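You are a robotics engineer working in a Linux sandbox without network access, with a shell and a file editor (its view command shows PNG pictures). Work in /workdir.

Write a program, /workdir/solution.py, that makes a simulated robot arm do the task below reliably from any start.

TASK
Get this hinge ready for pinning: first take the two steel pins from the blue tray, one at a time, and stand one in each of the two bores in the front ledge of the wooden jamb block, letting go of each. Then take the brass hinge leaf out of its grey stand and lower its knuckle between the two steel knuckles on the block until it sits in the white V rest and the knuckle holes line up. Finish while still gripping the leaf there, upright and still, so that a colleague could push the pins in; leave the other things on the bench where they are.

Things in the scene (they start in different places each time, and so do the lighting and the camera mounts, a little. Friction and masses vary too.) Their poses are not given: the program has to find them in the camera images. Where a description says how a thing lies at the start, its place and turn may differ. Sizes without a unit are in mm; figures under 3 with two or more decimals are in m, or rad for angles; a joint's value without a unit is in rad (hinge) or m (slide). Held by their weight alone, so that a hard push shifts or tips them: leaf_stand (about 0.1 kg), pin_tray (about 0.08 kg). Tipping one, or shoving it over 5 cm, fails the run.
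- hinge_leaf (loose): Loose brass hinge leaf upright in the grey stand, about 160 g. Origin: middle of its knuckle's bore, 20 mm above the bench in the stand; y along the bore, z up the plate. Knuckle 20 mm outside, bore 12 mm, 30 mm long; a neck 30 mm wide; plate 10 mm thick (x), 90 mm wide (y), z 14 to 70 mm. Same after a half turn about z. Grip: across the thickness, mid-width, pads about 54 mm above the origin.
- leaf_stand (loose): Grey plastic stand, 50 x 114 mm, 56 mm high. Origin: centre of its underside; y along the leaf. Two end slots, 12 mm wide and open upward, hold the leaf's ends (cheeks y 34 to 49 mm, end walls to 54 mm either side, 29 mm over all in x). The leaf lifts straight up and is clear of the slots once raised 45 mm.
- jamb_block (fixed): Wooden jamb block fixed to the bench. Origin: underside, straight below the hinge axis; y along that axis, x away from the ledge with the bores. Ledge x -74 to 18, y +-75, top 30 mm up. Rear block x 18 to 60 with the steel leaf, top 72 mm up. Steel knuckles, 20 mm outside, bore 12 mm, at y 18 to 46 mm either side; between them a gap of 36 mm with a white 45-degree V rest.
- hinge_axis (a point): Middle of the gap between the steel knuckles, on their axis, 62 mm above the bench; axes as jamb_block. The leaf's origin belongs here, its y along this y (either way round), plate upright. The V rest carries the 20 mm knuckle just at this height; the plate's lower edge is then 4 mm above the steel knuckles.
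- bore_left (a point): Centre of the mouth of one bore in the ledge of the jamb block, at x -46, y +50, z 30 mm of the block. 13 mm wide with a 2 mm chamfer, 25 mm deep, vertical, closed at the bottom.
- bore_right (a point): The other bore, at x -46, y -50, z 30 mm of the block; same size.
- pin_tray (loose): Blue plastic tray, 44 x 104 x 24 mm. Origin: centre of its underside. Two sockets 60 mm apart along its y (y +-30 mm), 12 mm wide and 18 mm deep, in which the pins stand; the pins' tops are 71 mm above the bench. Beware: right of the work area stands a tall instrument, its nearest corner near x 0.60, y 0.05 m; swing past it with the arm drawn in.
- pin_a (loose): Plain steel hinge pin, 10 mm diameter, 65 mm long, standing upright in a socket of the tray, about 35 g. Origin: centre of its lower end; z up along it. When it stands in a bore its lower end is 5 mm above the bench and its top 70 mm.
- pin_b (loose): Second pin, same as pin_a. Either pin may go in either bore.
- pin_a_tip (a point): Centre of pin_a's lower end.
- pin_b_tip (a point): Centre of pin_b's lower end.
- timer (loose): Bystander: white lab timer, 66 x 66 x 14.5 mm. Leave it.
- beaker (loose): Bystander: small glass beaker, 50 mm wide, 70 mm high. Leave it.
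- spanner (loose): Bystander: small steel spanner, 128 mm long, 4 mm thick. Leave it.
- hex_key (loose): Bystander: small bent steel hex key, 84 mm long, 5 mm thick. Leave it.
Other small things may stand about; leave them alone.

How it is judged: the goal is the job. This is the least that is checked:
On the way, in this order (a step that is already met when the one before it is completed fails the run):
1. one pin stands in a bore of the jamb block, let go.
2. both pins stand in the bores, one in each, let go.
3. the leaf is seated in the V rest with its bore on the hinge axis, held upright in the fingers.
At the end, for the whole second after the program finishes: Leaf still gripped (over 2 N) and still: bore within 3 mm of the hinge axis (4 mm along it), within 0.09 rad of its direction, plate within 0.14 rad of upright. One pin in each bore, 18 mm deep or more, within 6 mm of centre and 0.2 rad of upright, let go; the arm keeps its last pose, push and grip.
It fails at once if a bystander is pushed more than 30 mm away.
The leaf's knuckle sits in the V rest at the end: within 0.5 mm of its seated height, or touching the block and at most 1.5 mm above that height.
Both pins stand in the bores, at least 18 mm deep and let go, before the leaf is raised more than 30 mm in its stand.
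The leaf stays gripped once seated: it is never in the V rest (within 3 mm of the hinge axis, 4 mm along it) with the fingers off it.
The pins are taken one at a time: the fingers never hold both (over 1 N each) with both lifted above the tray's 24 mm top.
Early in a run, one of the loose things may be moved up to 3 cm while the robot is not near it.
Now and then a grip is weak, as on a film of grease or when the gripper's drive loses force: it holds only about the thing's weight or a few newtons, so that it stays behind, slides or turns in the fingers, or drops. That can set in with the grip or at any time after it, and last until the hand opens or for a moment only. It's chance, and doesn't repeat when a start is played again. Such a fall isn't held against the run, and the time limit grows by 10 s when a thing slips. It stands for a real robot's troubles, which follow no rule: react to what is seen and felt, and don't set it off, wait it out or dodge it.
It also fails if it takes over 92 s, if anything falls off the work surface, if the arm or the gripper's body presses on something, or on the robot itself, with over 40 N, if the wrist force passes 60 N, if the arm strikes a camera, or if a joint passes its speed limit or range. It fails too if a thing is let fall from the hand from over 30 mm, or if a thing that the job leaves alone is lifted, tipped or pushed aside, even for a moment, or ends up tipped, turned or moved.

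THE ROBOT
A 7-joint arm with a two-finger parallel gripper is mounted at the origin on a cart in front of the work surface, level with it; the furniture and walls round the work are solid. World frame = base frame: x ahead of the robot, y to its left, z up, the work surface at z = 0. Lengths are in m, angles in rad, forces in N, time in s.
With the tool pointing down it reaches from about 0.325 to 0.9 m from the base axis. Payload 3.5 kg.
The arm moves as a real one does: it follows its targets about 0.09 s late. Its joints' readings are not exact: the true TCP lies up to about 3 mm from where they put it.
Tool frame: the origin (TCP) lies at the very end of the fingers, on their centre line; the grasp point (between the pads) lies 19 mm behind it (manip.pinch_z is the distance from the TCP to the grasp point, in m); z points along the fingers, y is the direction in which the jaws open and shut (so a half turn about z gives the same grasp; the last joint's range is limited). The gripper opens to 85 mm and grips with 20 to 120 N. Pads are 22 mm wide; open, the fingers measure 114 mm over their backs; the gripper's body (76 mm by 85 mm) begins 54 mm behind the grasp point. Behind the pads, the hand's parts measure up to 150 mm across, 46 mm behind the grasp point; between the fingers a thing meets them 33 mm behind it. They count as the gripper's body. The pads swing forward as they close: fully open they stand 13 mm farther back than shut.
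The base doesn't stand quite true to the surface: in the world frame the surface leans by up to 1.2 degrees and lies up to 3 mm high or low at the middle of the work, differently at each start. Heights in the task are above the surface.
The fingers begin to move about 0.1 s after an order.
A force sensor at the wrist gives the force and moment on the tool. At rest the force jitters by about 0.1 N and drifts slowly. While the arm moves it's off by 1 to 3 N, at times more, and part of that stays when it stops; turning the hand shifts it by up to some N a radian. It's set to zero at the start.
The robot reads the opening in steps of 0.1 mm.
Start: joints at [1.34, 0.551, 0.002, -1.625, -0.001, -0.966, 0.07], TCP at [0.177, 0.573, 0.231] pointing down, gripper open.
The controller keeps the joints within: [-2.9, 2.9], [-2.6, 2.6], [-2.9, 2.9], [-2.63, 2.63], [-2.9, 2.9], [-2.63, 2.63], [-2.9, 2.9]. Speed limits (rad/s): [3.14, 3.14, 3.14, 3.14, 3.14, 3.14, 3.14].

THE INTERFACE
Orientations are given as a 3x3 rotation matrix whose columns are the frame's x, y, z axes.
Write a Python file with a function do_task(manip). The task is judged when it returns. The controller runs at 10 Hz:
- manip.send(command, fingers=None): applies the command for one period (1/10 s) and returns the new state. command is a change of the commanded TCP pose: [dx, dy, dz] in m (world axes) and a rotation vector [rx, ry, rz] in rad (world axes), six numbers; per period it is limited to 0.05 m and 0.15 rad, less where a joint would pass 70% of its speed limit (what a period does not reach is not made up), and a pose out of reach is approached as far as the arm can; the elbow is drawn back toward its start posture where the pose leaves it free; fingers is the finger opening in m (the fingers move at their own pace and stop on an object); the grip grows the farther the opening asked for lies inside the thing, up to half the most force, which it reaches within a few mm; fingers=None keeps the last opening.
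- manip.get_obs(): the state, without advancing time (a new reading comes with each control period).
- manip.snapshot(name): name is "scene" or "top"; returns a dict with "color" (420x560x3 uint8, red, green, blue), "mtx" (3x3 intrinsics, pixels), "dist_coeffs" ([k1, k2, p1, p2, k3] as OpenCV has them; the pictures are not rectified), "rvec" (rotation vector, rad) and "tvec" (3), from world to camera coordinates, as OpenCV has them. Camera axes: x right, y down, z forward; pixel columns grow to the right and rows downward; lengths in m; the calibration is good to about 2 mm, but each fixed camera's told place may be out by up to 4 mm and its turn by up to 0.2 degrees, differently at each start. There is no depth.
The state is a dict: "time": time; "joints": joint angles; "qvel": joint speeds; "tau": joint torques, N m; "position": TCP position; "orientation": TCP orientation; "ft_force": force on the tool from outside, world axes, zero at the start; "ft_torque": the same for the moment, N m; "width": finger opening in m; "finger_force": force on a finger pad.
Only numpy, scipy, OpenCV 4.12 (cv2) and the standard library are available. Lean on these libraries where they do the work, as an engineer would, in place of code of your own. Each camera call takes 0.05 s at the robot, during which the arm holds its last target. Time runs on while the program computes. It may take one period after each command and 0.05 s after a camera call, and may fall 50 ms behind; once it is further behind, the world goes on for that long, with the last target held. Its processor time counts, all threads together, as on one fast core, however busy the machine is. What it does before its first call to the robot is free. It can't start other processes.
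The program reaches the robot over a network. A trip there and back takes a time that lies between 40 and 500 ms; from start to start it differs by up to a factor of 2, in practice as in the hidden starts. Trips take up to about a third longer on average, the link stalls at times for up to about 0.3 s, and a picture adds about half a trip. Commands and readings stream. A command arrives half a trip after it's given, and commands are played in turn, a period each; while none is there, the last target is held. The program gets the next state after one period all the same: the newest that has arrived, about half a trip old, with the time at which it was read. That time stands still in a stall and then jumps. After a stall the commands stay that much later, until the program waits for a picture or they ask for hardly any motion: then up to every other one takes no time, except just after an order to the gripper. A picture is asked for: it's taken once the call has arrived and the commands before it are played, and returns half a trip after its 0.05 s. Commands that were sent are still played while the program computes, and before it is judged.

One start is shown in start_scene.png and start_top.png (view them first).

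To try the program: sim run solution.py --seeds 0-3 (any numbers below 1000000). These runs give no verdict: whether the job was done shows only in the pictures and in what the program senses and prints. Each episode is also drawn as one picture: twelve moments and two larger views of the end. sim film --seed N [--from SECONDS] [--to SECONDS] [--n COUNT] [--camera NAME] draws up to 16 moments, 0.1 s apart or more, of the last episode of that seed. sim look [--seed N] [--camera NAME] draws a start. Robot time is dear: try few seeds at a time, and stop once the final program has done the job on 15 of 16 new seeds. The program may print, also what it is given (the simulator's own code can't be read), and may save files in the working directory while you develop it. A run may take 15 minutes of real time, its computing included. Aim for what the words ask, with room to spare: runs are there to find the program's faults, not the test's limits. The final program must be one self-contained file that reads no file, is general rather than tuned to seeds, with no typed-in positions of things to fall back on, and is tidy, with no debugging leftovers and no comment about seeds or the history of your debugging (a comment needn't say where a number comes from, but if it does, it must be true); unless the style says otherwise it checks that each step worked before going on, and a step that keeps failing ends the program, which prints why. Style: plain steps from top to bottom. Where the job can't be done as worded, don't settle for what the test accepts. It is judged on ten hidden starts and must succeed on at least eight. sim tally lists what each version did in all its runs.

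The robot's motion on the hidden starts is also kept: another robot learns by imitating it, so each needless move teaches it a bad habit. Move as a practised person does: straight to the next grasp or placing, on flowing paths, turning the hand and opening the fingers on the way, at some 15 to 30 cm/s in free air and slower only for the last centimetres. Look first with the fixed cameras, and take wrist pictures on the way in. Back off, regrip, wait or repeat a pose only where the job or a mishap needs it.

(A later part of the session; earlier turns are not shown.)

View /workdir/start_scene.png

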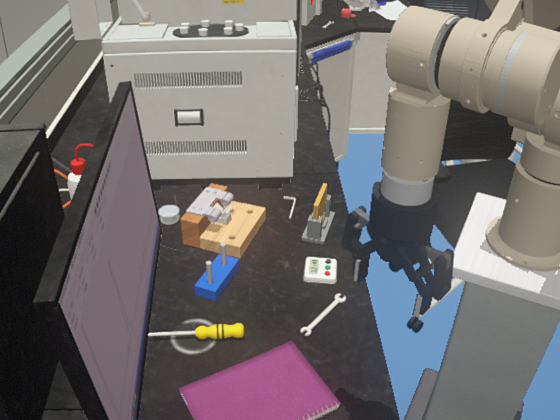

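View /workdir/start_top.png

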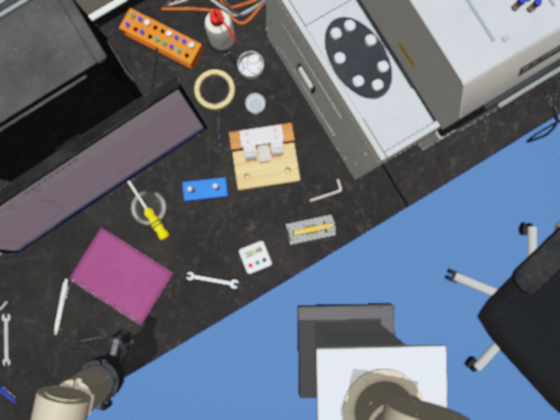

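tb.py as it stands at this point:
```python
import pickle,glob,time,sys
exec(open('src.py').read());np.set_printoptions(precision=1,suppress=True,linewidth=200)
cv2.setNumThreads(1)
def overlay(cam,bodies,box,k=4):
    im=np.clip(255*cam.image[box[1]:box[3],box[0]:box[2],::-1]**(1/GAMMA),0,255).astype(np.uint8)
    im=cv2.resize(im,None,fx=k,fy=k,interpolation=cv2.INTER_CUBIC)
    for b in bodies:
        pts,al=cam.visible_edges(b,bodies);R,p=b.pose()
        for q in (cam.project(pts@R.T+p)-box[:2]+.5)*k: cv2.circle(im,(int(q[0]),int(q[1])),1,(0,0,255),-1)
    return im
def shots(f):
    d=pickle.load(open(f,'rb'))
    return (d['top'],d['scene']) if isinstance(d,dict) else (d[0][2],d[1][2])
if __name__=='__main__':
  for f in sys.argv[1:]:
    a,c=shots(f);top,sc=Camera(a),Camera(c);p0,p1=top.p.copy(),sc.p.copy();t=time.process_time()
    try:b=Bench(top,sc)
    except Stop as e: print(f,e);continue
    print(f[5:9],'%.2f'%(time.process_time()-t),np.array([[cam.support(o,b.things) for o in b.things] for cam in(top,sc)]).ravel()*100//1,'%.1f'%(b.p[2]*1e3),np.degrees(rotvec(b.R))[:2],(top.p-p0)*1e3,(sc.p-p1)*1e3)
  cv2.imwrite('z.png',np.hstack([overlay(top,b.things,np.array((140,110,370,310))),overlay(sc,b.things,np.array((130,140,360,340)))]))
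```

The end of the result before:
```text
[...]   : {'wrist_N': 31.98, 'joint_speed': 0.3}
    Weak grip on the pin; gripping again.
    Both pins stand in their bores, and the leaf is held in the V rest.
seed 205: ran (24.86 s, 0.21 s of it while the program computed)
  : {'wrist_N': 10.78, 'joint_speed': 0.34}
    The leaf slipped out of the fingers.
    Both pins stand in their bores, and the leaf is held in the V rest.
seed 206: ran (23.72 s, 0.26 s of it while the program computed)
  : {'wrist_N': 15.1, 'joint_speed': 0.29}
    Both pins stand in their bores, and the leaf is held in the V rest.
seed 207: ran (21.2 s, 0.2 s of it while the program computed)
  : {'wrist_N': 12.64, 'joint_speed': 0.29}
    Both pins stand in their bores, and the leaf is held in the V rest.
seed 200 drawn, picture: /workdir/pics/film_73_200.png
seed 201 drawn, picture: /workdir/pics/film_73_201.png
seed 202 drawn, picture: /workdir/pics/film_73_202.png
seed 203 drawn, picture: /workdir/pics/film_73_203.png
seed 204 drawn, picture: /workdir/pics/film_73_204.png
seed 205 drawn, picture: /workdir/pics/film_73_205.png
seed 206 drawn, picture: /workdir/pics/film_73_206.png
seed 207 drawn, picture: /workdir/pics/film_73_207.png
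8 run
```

```bash
cd /workdir; sim run solution.py --seeds 208-215 | sed 's/peaks (.*limit)//' | grep -vE "printed:|drawn"; python3 - <<'E'
import cv2,glob,numpy as np
ims=[]
for s in range(200,216):
    im=cv2.imread(sorted(glob.glob('/workdir/pics/film_*_%d.png'%s))[-1])[815:1045,750:1010]
    im=cv2.resize(im,None,fx=1.9,fy=1.9,interpolation=cv2.INTER_CUBIC);im=cv2.convertScaleAbs(im,alpha=1.4);cv2.putText(im,str(s),(5,20),0,.7,(0,255,0),2);ims.append(im)
cv2.imwrite('/workdir/z.png',np.vstack([np.hstack(ims[i:i+4]) for i in range(0,16,4)]))
E
```

View /workdir/z.png

```text
seed 208: ran (24.97 s, 0.21 s of it while the program computed)
  : {'wrist_N': 19.16, 'joint_speed': 0.3}
    Weak grip on the pin; gripping again.
    Both pins stand in their bores, and the leaf is held in the V rest.
seed 209: ran (22.72 s, 0.2 s of it while the program computed)
  : {'wrist_N': 11.77, 'joint_speed': 0.29}
    Both pins stand in their bores, and the leaf is held in the V rest.
seed 210: ran (23.51 s, 0.19 s of it while the program computed)
  : {'wrist_N': 13.88, 'joint_speed': 0.3}
    Both pins stand in their bores, and the leaf is held in the V rest.
seed 211: ran (23.79 s, 0.21 s of it while the program computed)
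  : {'wrist_N': 16.19, 'joint_speed': 0.27}
    Both pins stand in their bores, and the leaf is held in the V rest.
seed 212: ran (21.82 s, 0.2 s of it while the program computed)
  : {'wrist_N': 14.48, 'joint_speed': 0.31}
    Both pins stand in their bores, and the leaf is held in the V rest.
seed 213: ran (23.17 s, 0.18 s of it while the program computed)
  : {'wrist_N': 17.03, 'joint_speed': 0.32}
    Both pins stand in their bores, and the leaf is held in the V rest.
seed 214: ran (22.16 s, 0.2 s of it while the program computed)
  : {'wrist_N': 6.32, 'joint_speed': 0.31}
    Both pins stand in their bores, and the leaf is held in the V rest.
seed 215: ran (26.68 s, 0.2 s of it while the program computed)
  : {'wrist_N': 16.0, 'joint_speed': 0.24}
    The pin did not go in; trying again.
    The pin did not go in; trying again.
    Both pins stand in their bores, and the leaf is held in the V rest.
8 run
```

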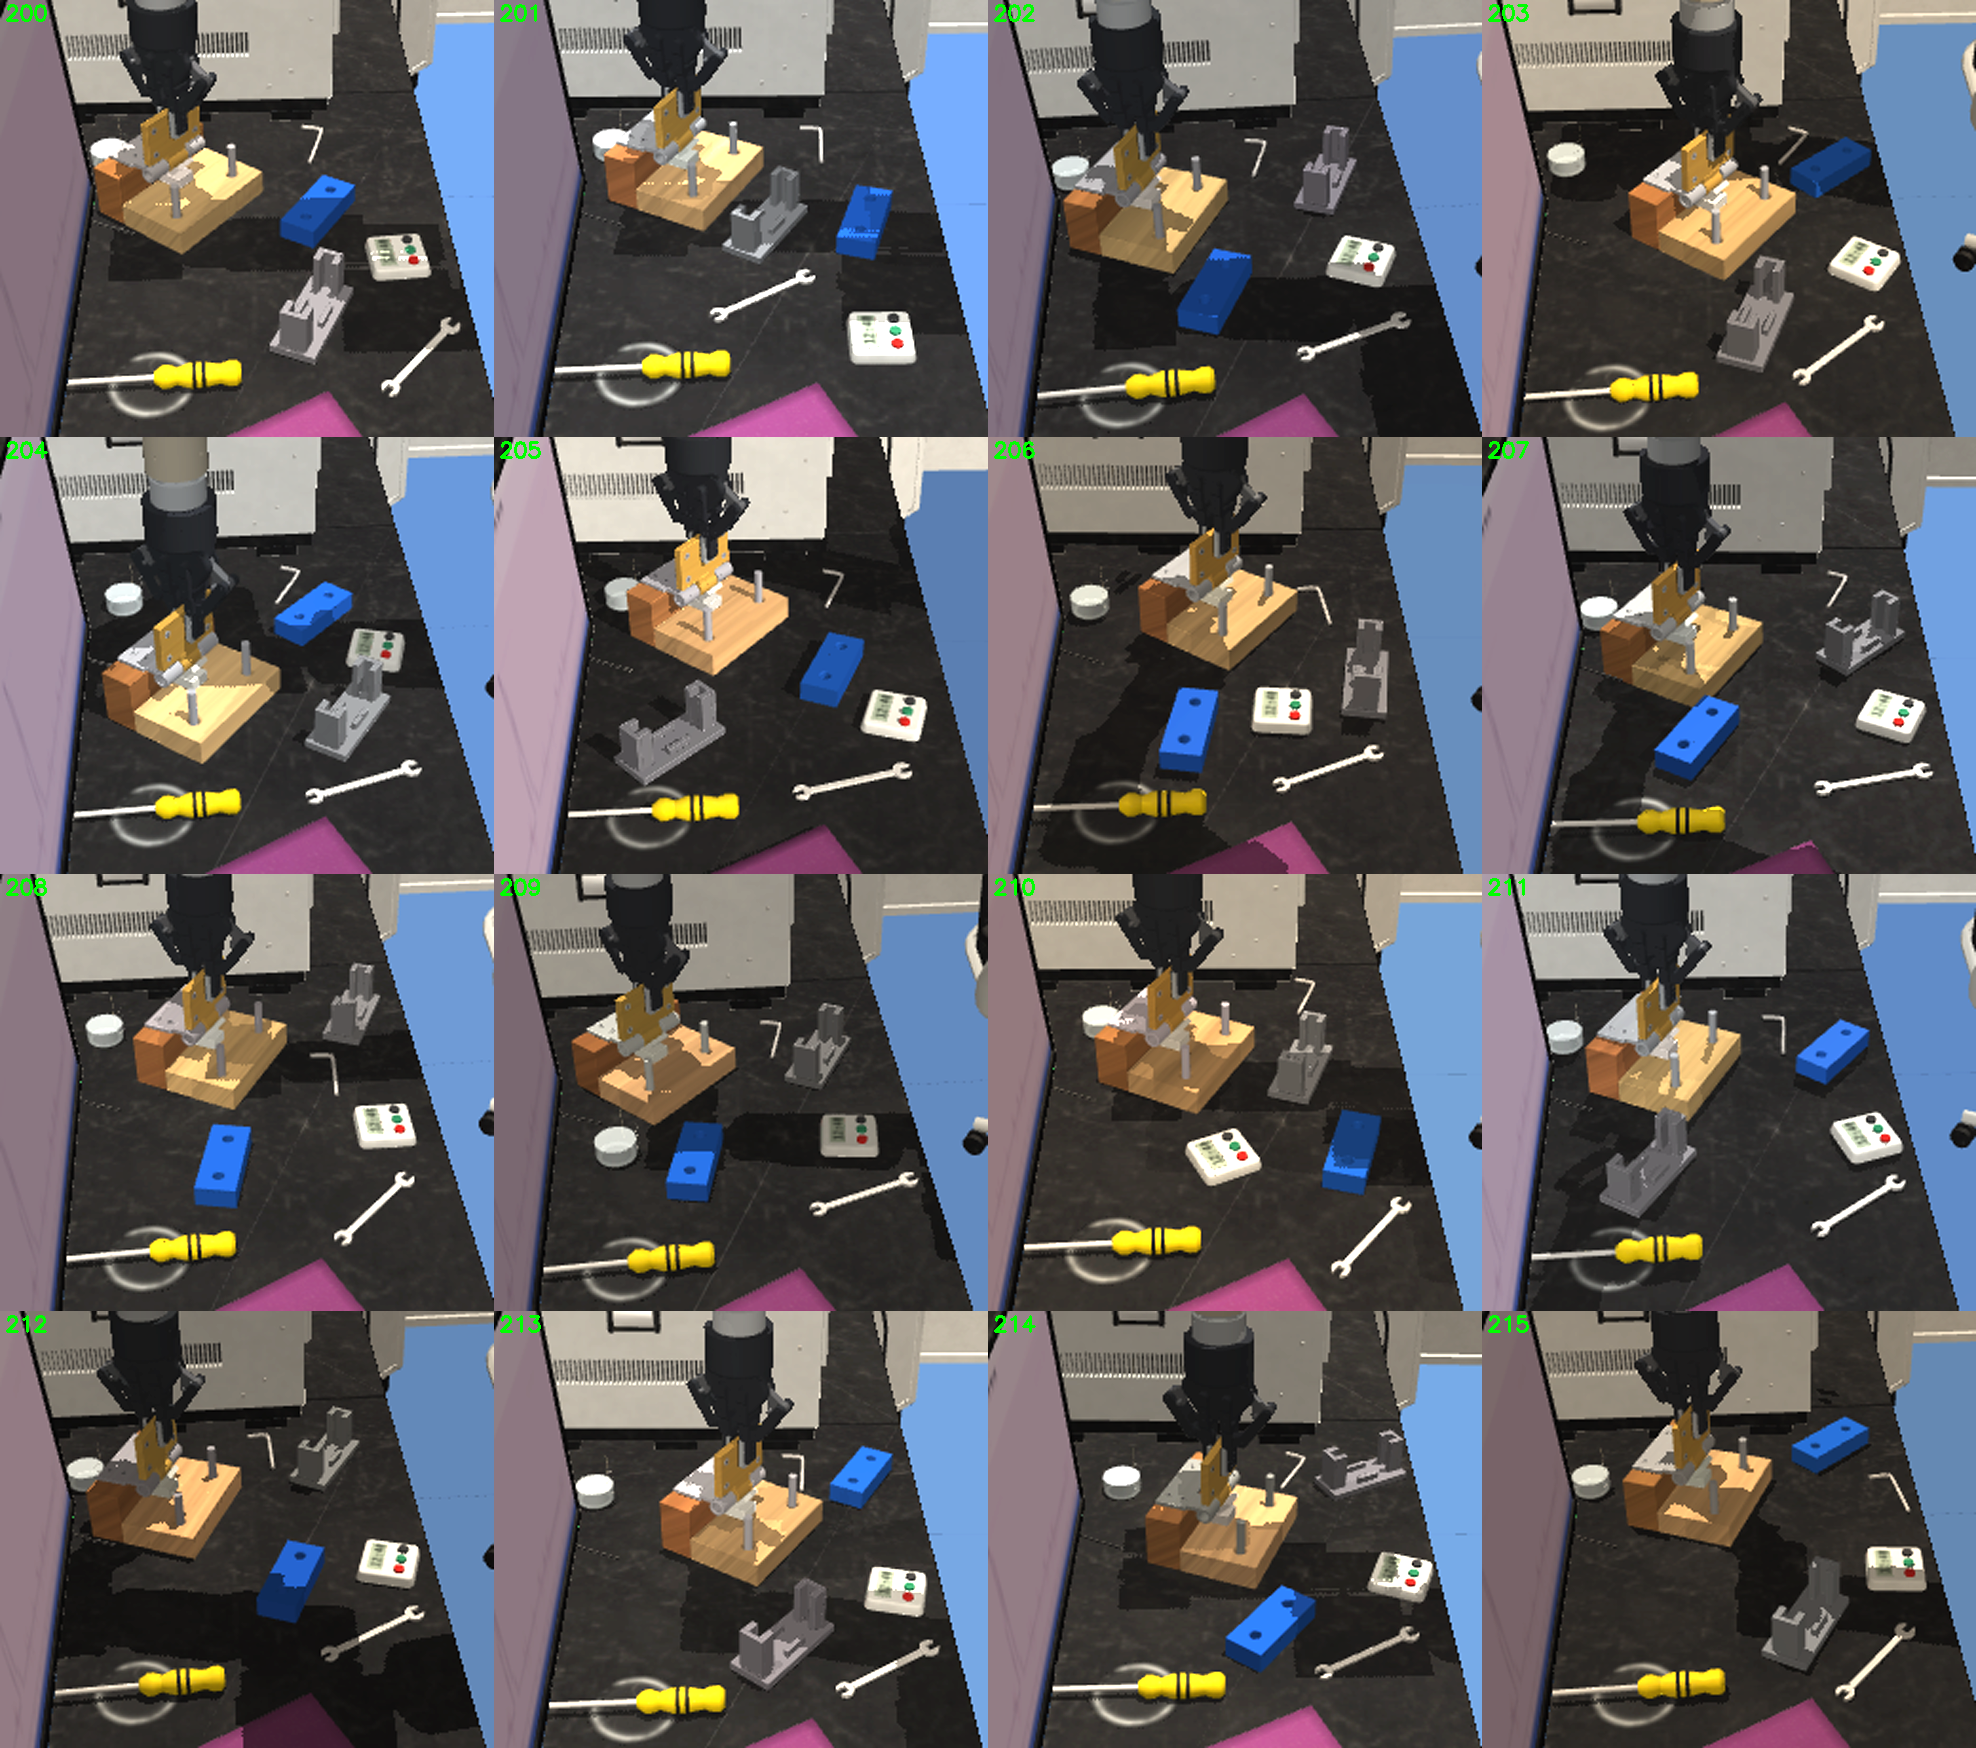

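```bash
cd /workdir; sim film --seed 215 --from 3.5 --to 20 --n 16; sim film --seed 205 --from 15.5 --to 21.5 --n 12; sim tally | tail -5
```

```text
picture: /workdir/pics/part_1_215.png
picture: /workdir/pics/part_2_205.png
version 12, dev.py: 8 runs, on seeds 105,108-114; peak wrist force 24 N, highest fall 0 mm, largest shift of a thing to be left alone 3 mm
version 13, inj.py: 2 runs, on seeds 22-23; peak wrist force 14 N, highest fall 0 mm, largest shift of a thing to be left alone 5 mm
version 14, inj.py: 1 runs, on seeds 105; peak wrist force 20 N, highest fall 0 mm, largest shift of a thing to be left alone 2 mm
version 15, inj.py: 2 runs, on seeds 105,113; peak wrist force 14 N, highest fall 0 mm, largest shift of a thing to be left alone 2 mm
version 16, solution.py as it stands: 16 runs, on seeds 200-215; peak wrist force 32 N, highest fall 0 mm, largest shift of a thing to be left alone 6 mm
```

View /workdir/pics/part_1_215.png

View /workdir/pics/part_2_205.png

```bash
cd /workdir; sim tally
```

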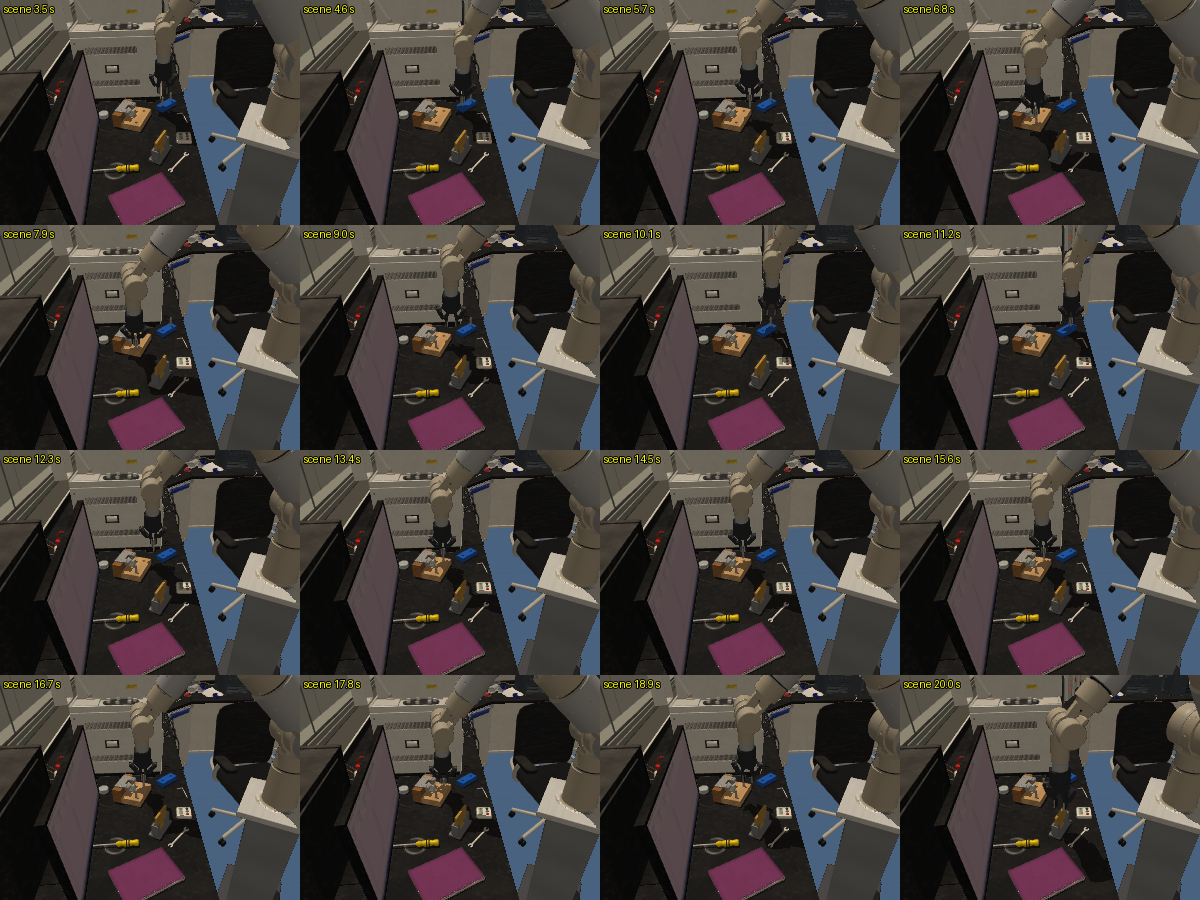

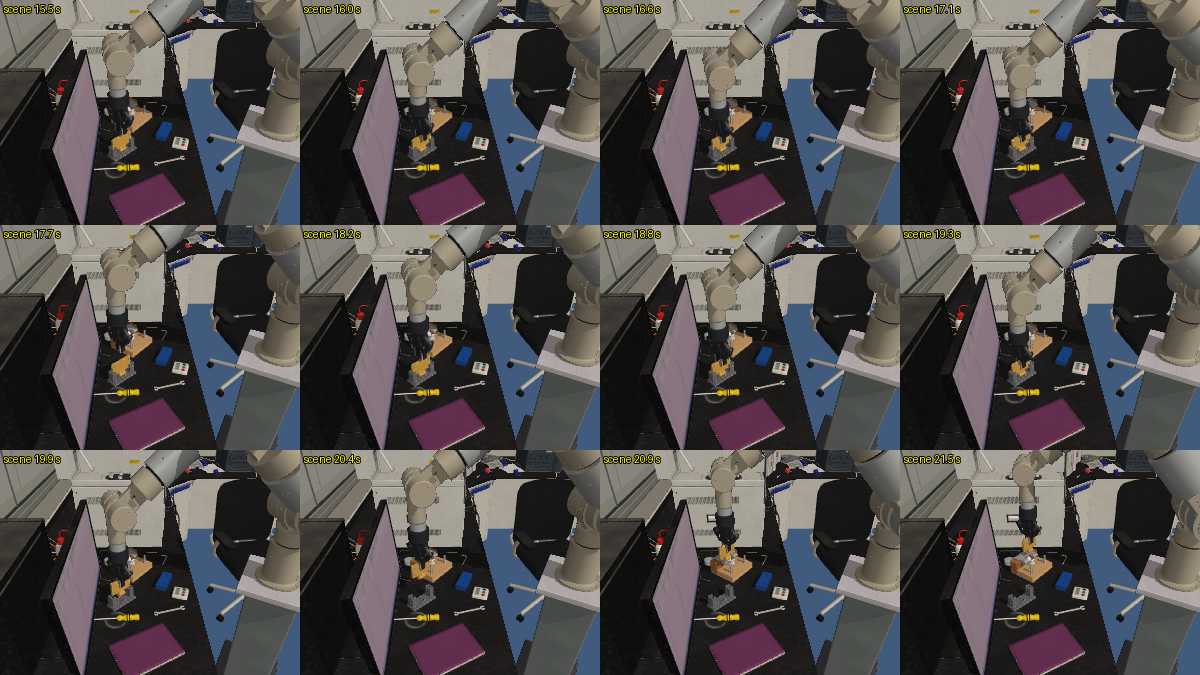

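```text
versions 1-4: 21 runs
version 5, dev.py: 2 runs, on seeds 0-1; peak wrist force 24 N, highest fall 0 mm, largest shift of a thing to be left alone 2 mm
version 6, dev.py: 6 runs, on seeds 2-5,12-13; peak wrist force 26 N, highest fall 0 mm, largest shift of a thing to be left alone 12 mm
version 7, dev.py: 4 runs, on seeds 3-4,6-7; peak wrist force 19 N, highest fall 3 mm, largest shift of a thing to be left alone 3 mm
version 8, dev.py: 8 runs, on seeds 8-11,14-17; peak wrist force 33 N, highest fall 0 mm, largest shift of a thing to be left alone 3 mm
version 9, inj.py: 2 runs, on seeds 20-21; peak wrist force 30 N, highest fall 6 mm, largest shift of a thing to be left alone 3 mm
version 10, inj.py: 1 runs, on seeds 21; peak wrist force 21 N, highest fall 0 mm, largest shift of a thing to be left alone 2 mm
version 11, dev.py: 8 runs, on seeds 100-107; peak wrist force 47 N, highest fall 2 mm, largest shift of a thing to be left alone 5 mm
version 12, dev.py: 8 runs, on seeds 105,108-114; peak wrist force 24 N, highest fall 0 mm, largest shift of a thing to be left alone 3 mm
version 13, inj.py: 2 runs, on seeds 22-23; peak wrist force 14 N, highest fall 0 mm, largest shift of a thing to be left alone 5 mm
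version 14, inj.py: 1 runs, on seeds 105; peak wrist force 20 N, highest fall 0 mm, largest shift of a thing to be left alone 2 mm
version 15, inj.py: 2 runs, on seeds 105,113; peak wrist force 14 N, highest fall 0 mm, largest shift of a thing to be left alone 2 mm
version 16, solution.py as it stands: 16 runs, on seeds 200-215; peak wrist force 32 N, highest fall 0 mm, largest shift of a thing to be left alone 6 mm
```

```bash
cd /workdir; cat > tshift.py <<'E'
from tb import *
ims=[]
for n in (2193,2200,2198,2199,2233,2250,2258,1565,1566,1567,1569,1598,1606):
    sh=[l for l in pickle.load(open('logs/%d.pkl'%n,'rb')) if l[0]=='shot']
    top,sc=Camera(sh[0][2]),Camera(sh[1][2]);b=Bench(top,sc);out=[]
    for o in(b.tray,b.stand):
        sc.load(sh[1][2]);fit([sc],[o],b.things,{o:spread(4,4,rz=4)});p=o.p.copy()
        sc.load(sh[-1][2]);fit([sc],[o],b.things[:3],{o:spread(4,4,rz=4)},(4,3,2,1.5));out.append(np.linalg.norm(o.p-p)*1e3)
    print(n,np.array(out))
    a,c=(cv2.cvtColor(s[2]['color'],cv2.COLOR_RGB2GRAY)[150:350,140:380] for s in(sh[1],sh[-1]))
    ims.append(cv2.resize(np.dstack([a,a,c]),None,fx=2,fy=2,interpolation=cv2.INTER_CUBIC))
cv2.imwrite('z.png',np.vstack([np.hstack(ims[i:i+4]) for i in(0,4,9)]))
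E
python3 tshift.py 2>&1 | grep -v search
```

View /workdir/z.png

```text
2193 [1.6 0.9]
2200 [1.  0.6]
2198 [0.7 1.3]
2199 [2.5 0.4]
2233 [1.1 0.9]
2250 [1.8 3.5]
2258 [1.3 0.4]
1565 [0.6 2. ]
1566 [0.3 5.9]
1567 [1.4 0.3]
1569 [0.4 0.6]
1598 [0.5 1.7]
1606 [10.5  0.9]
```

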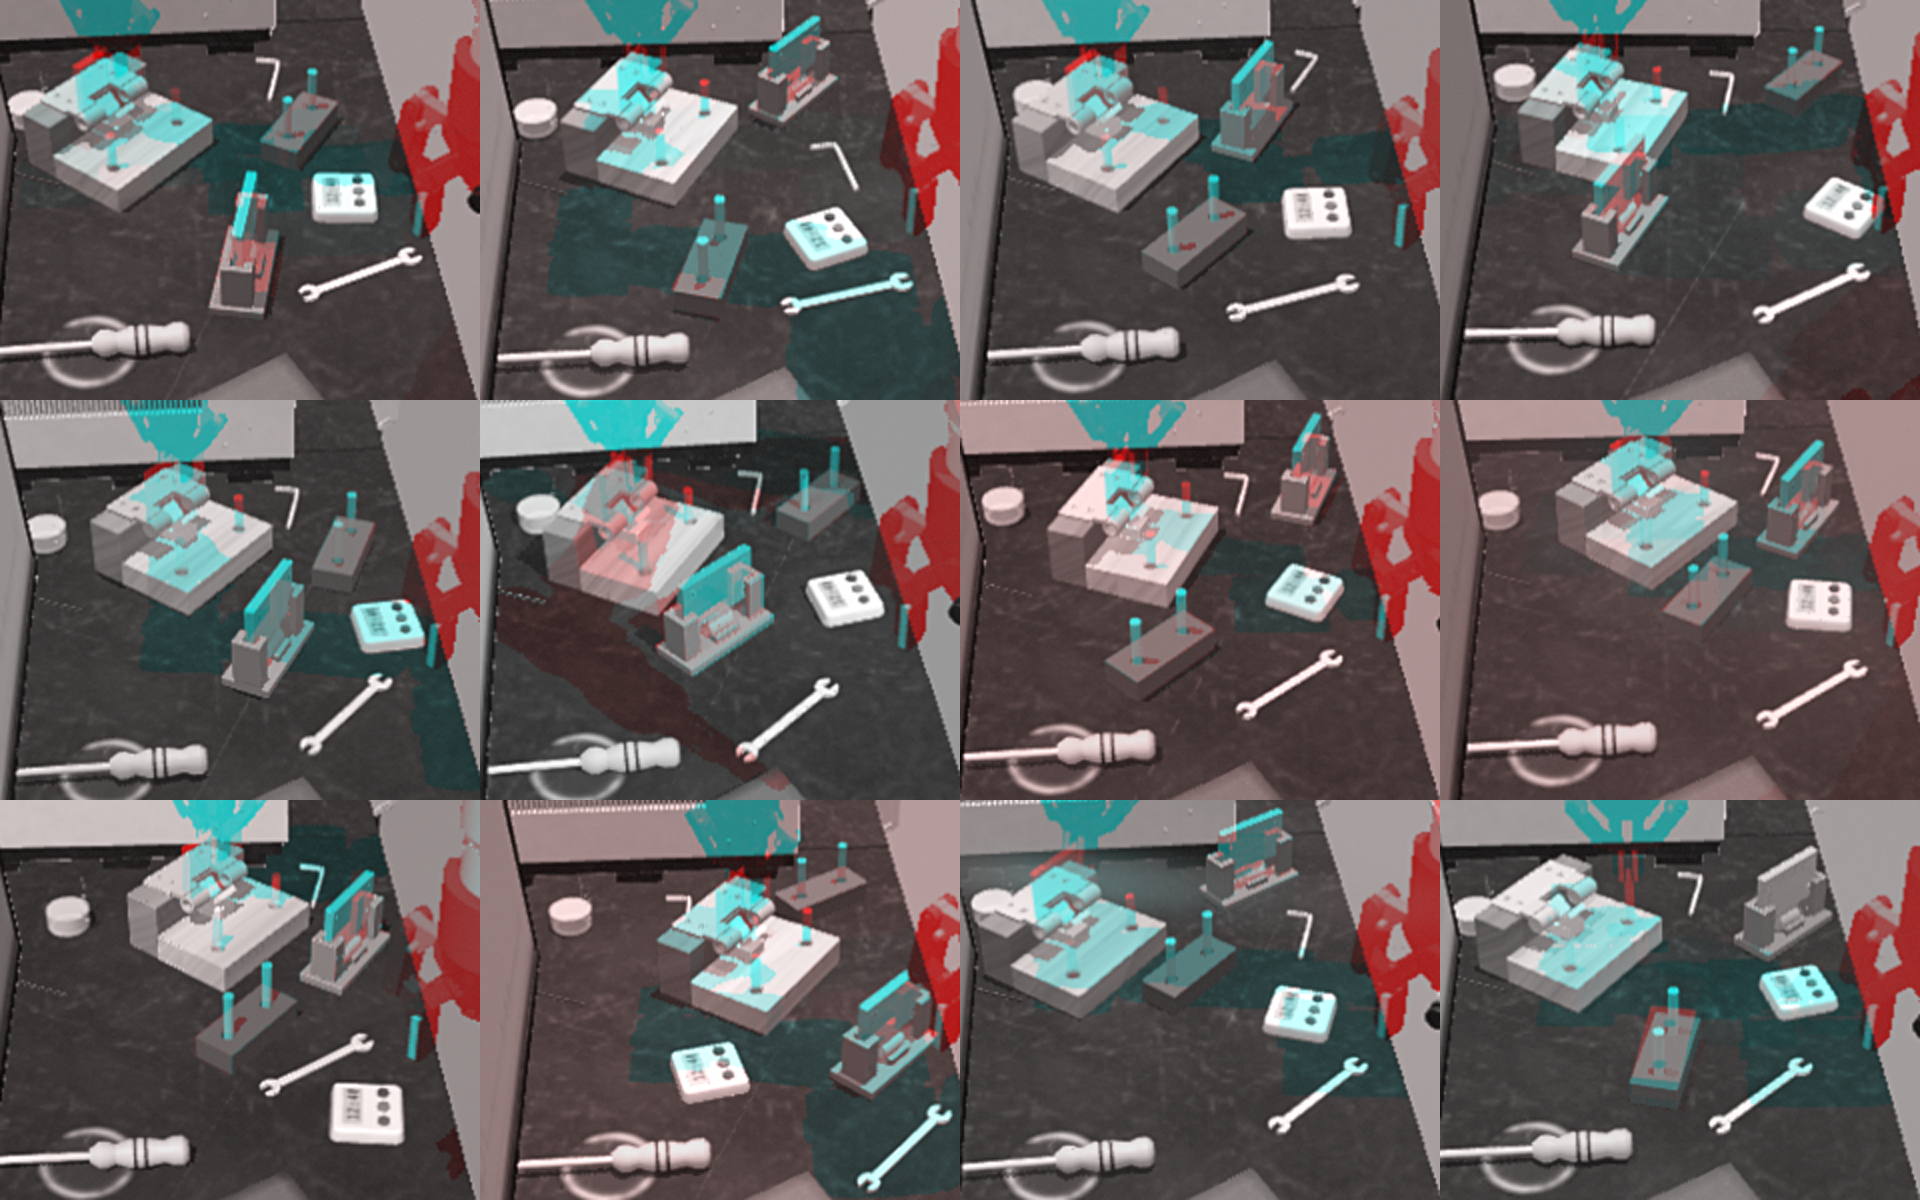

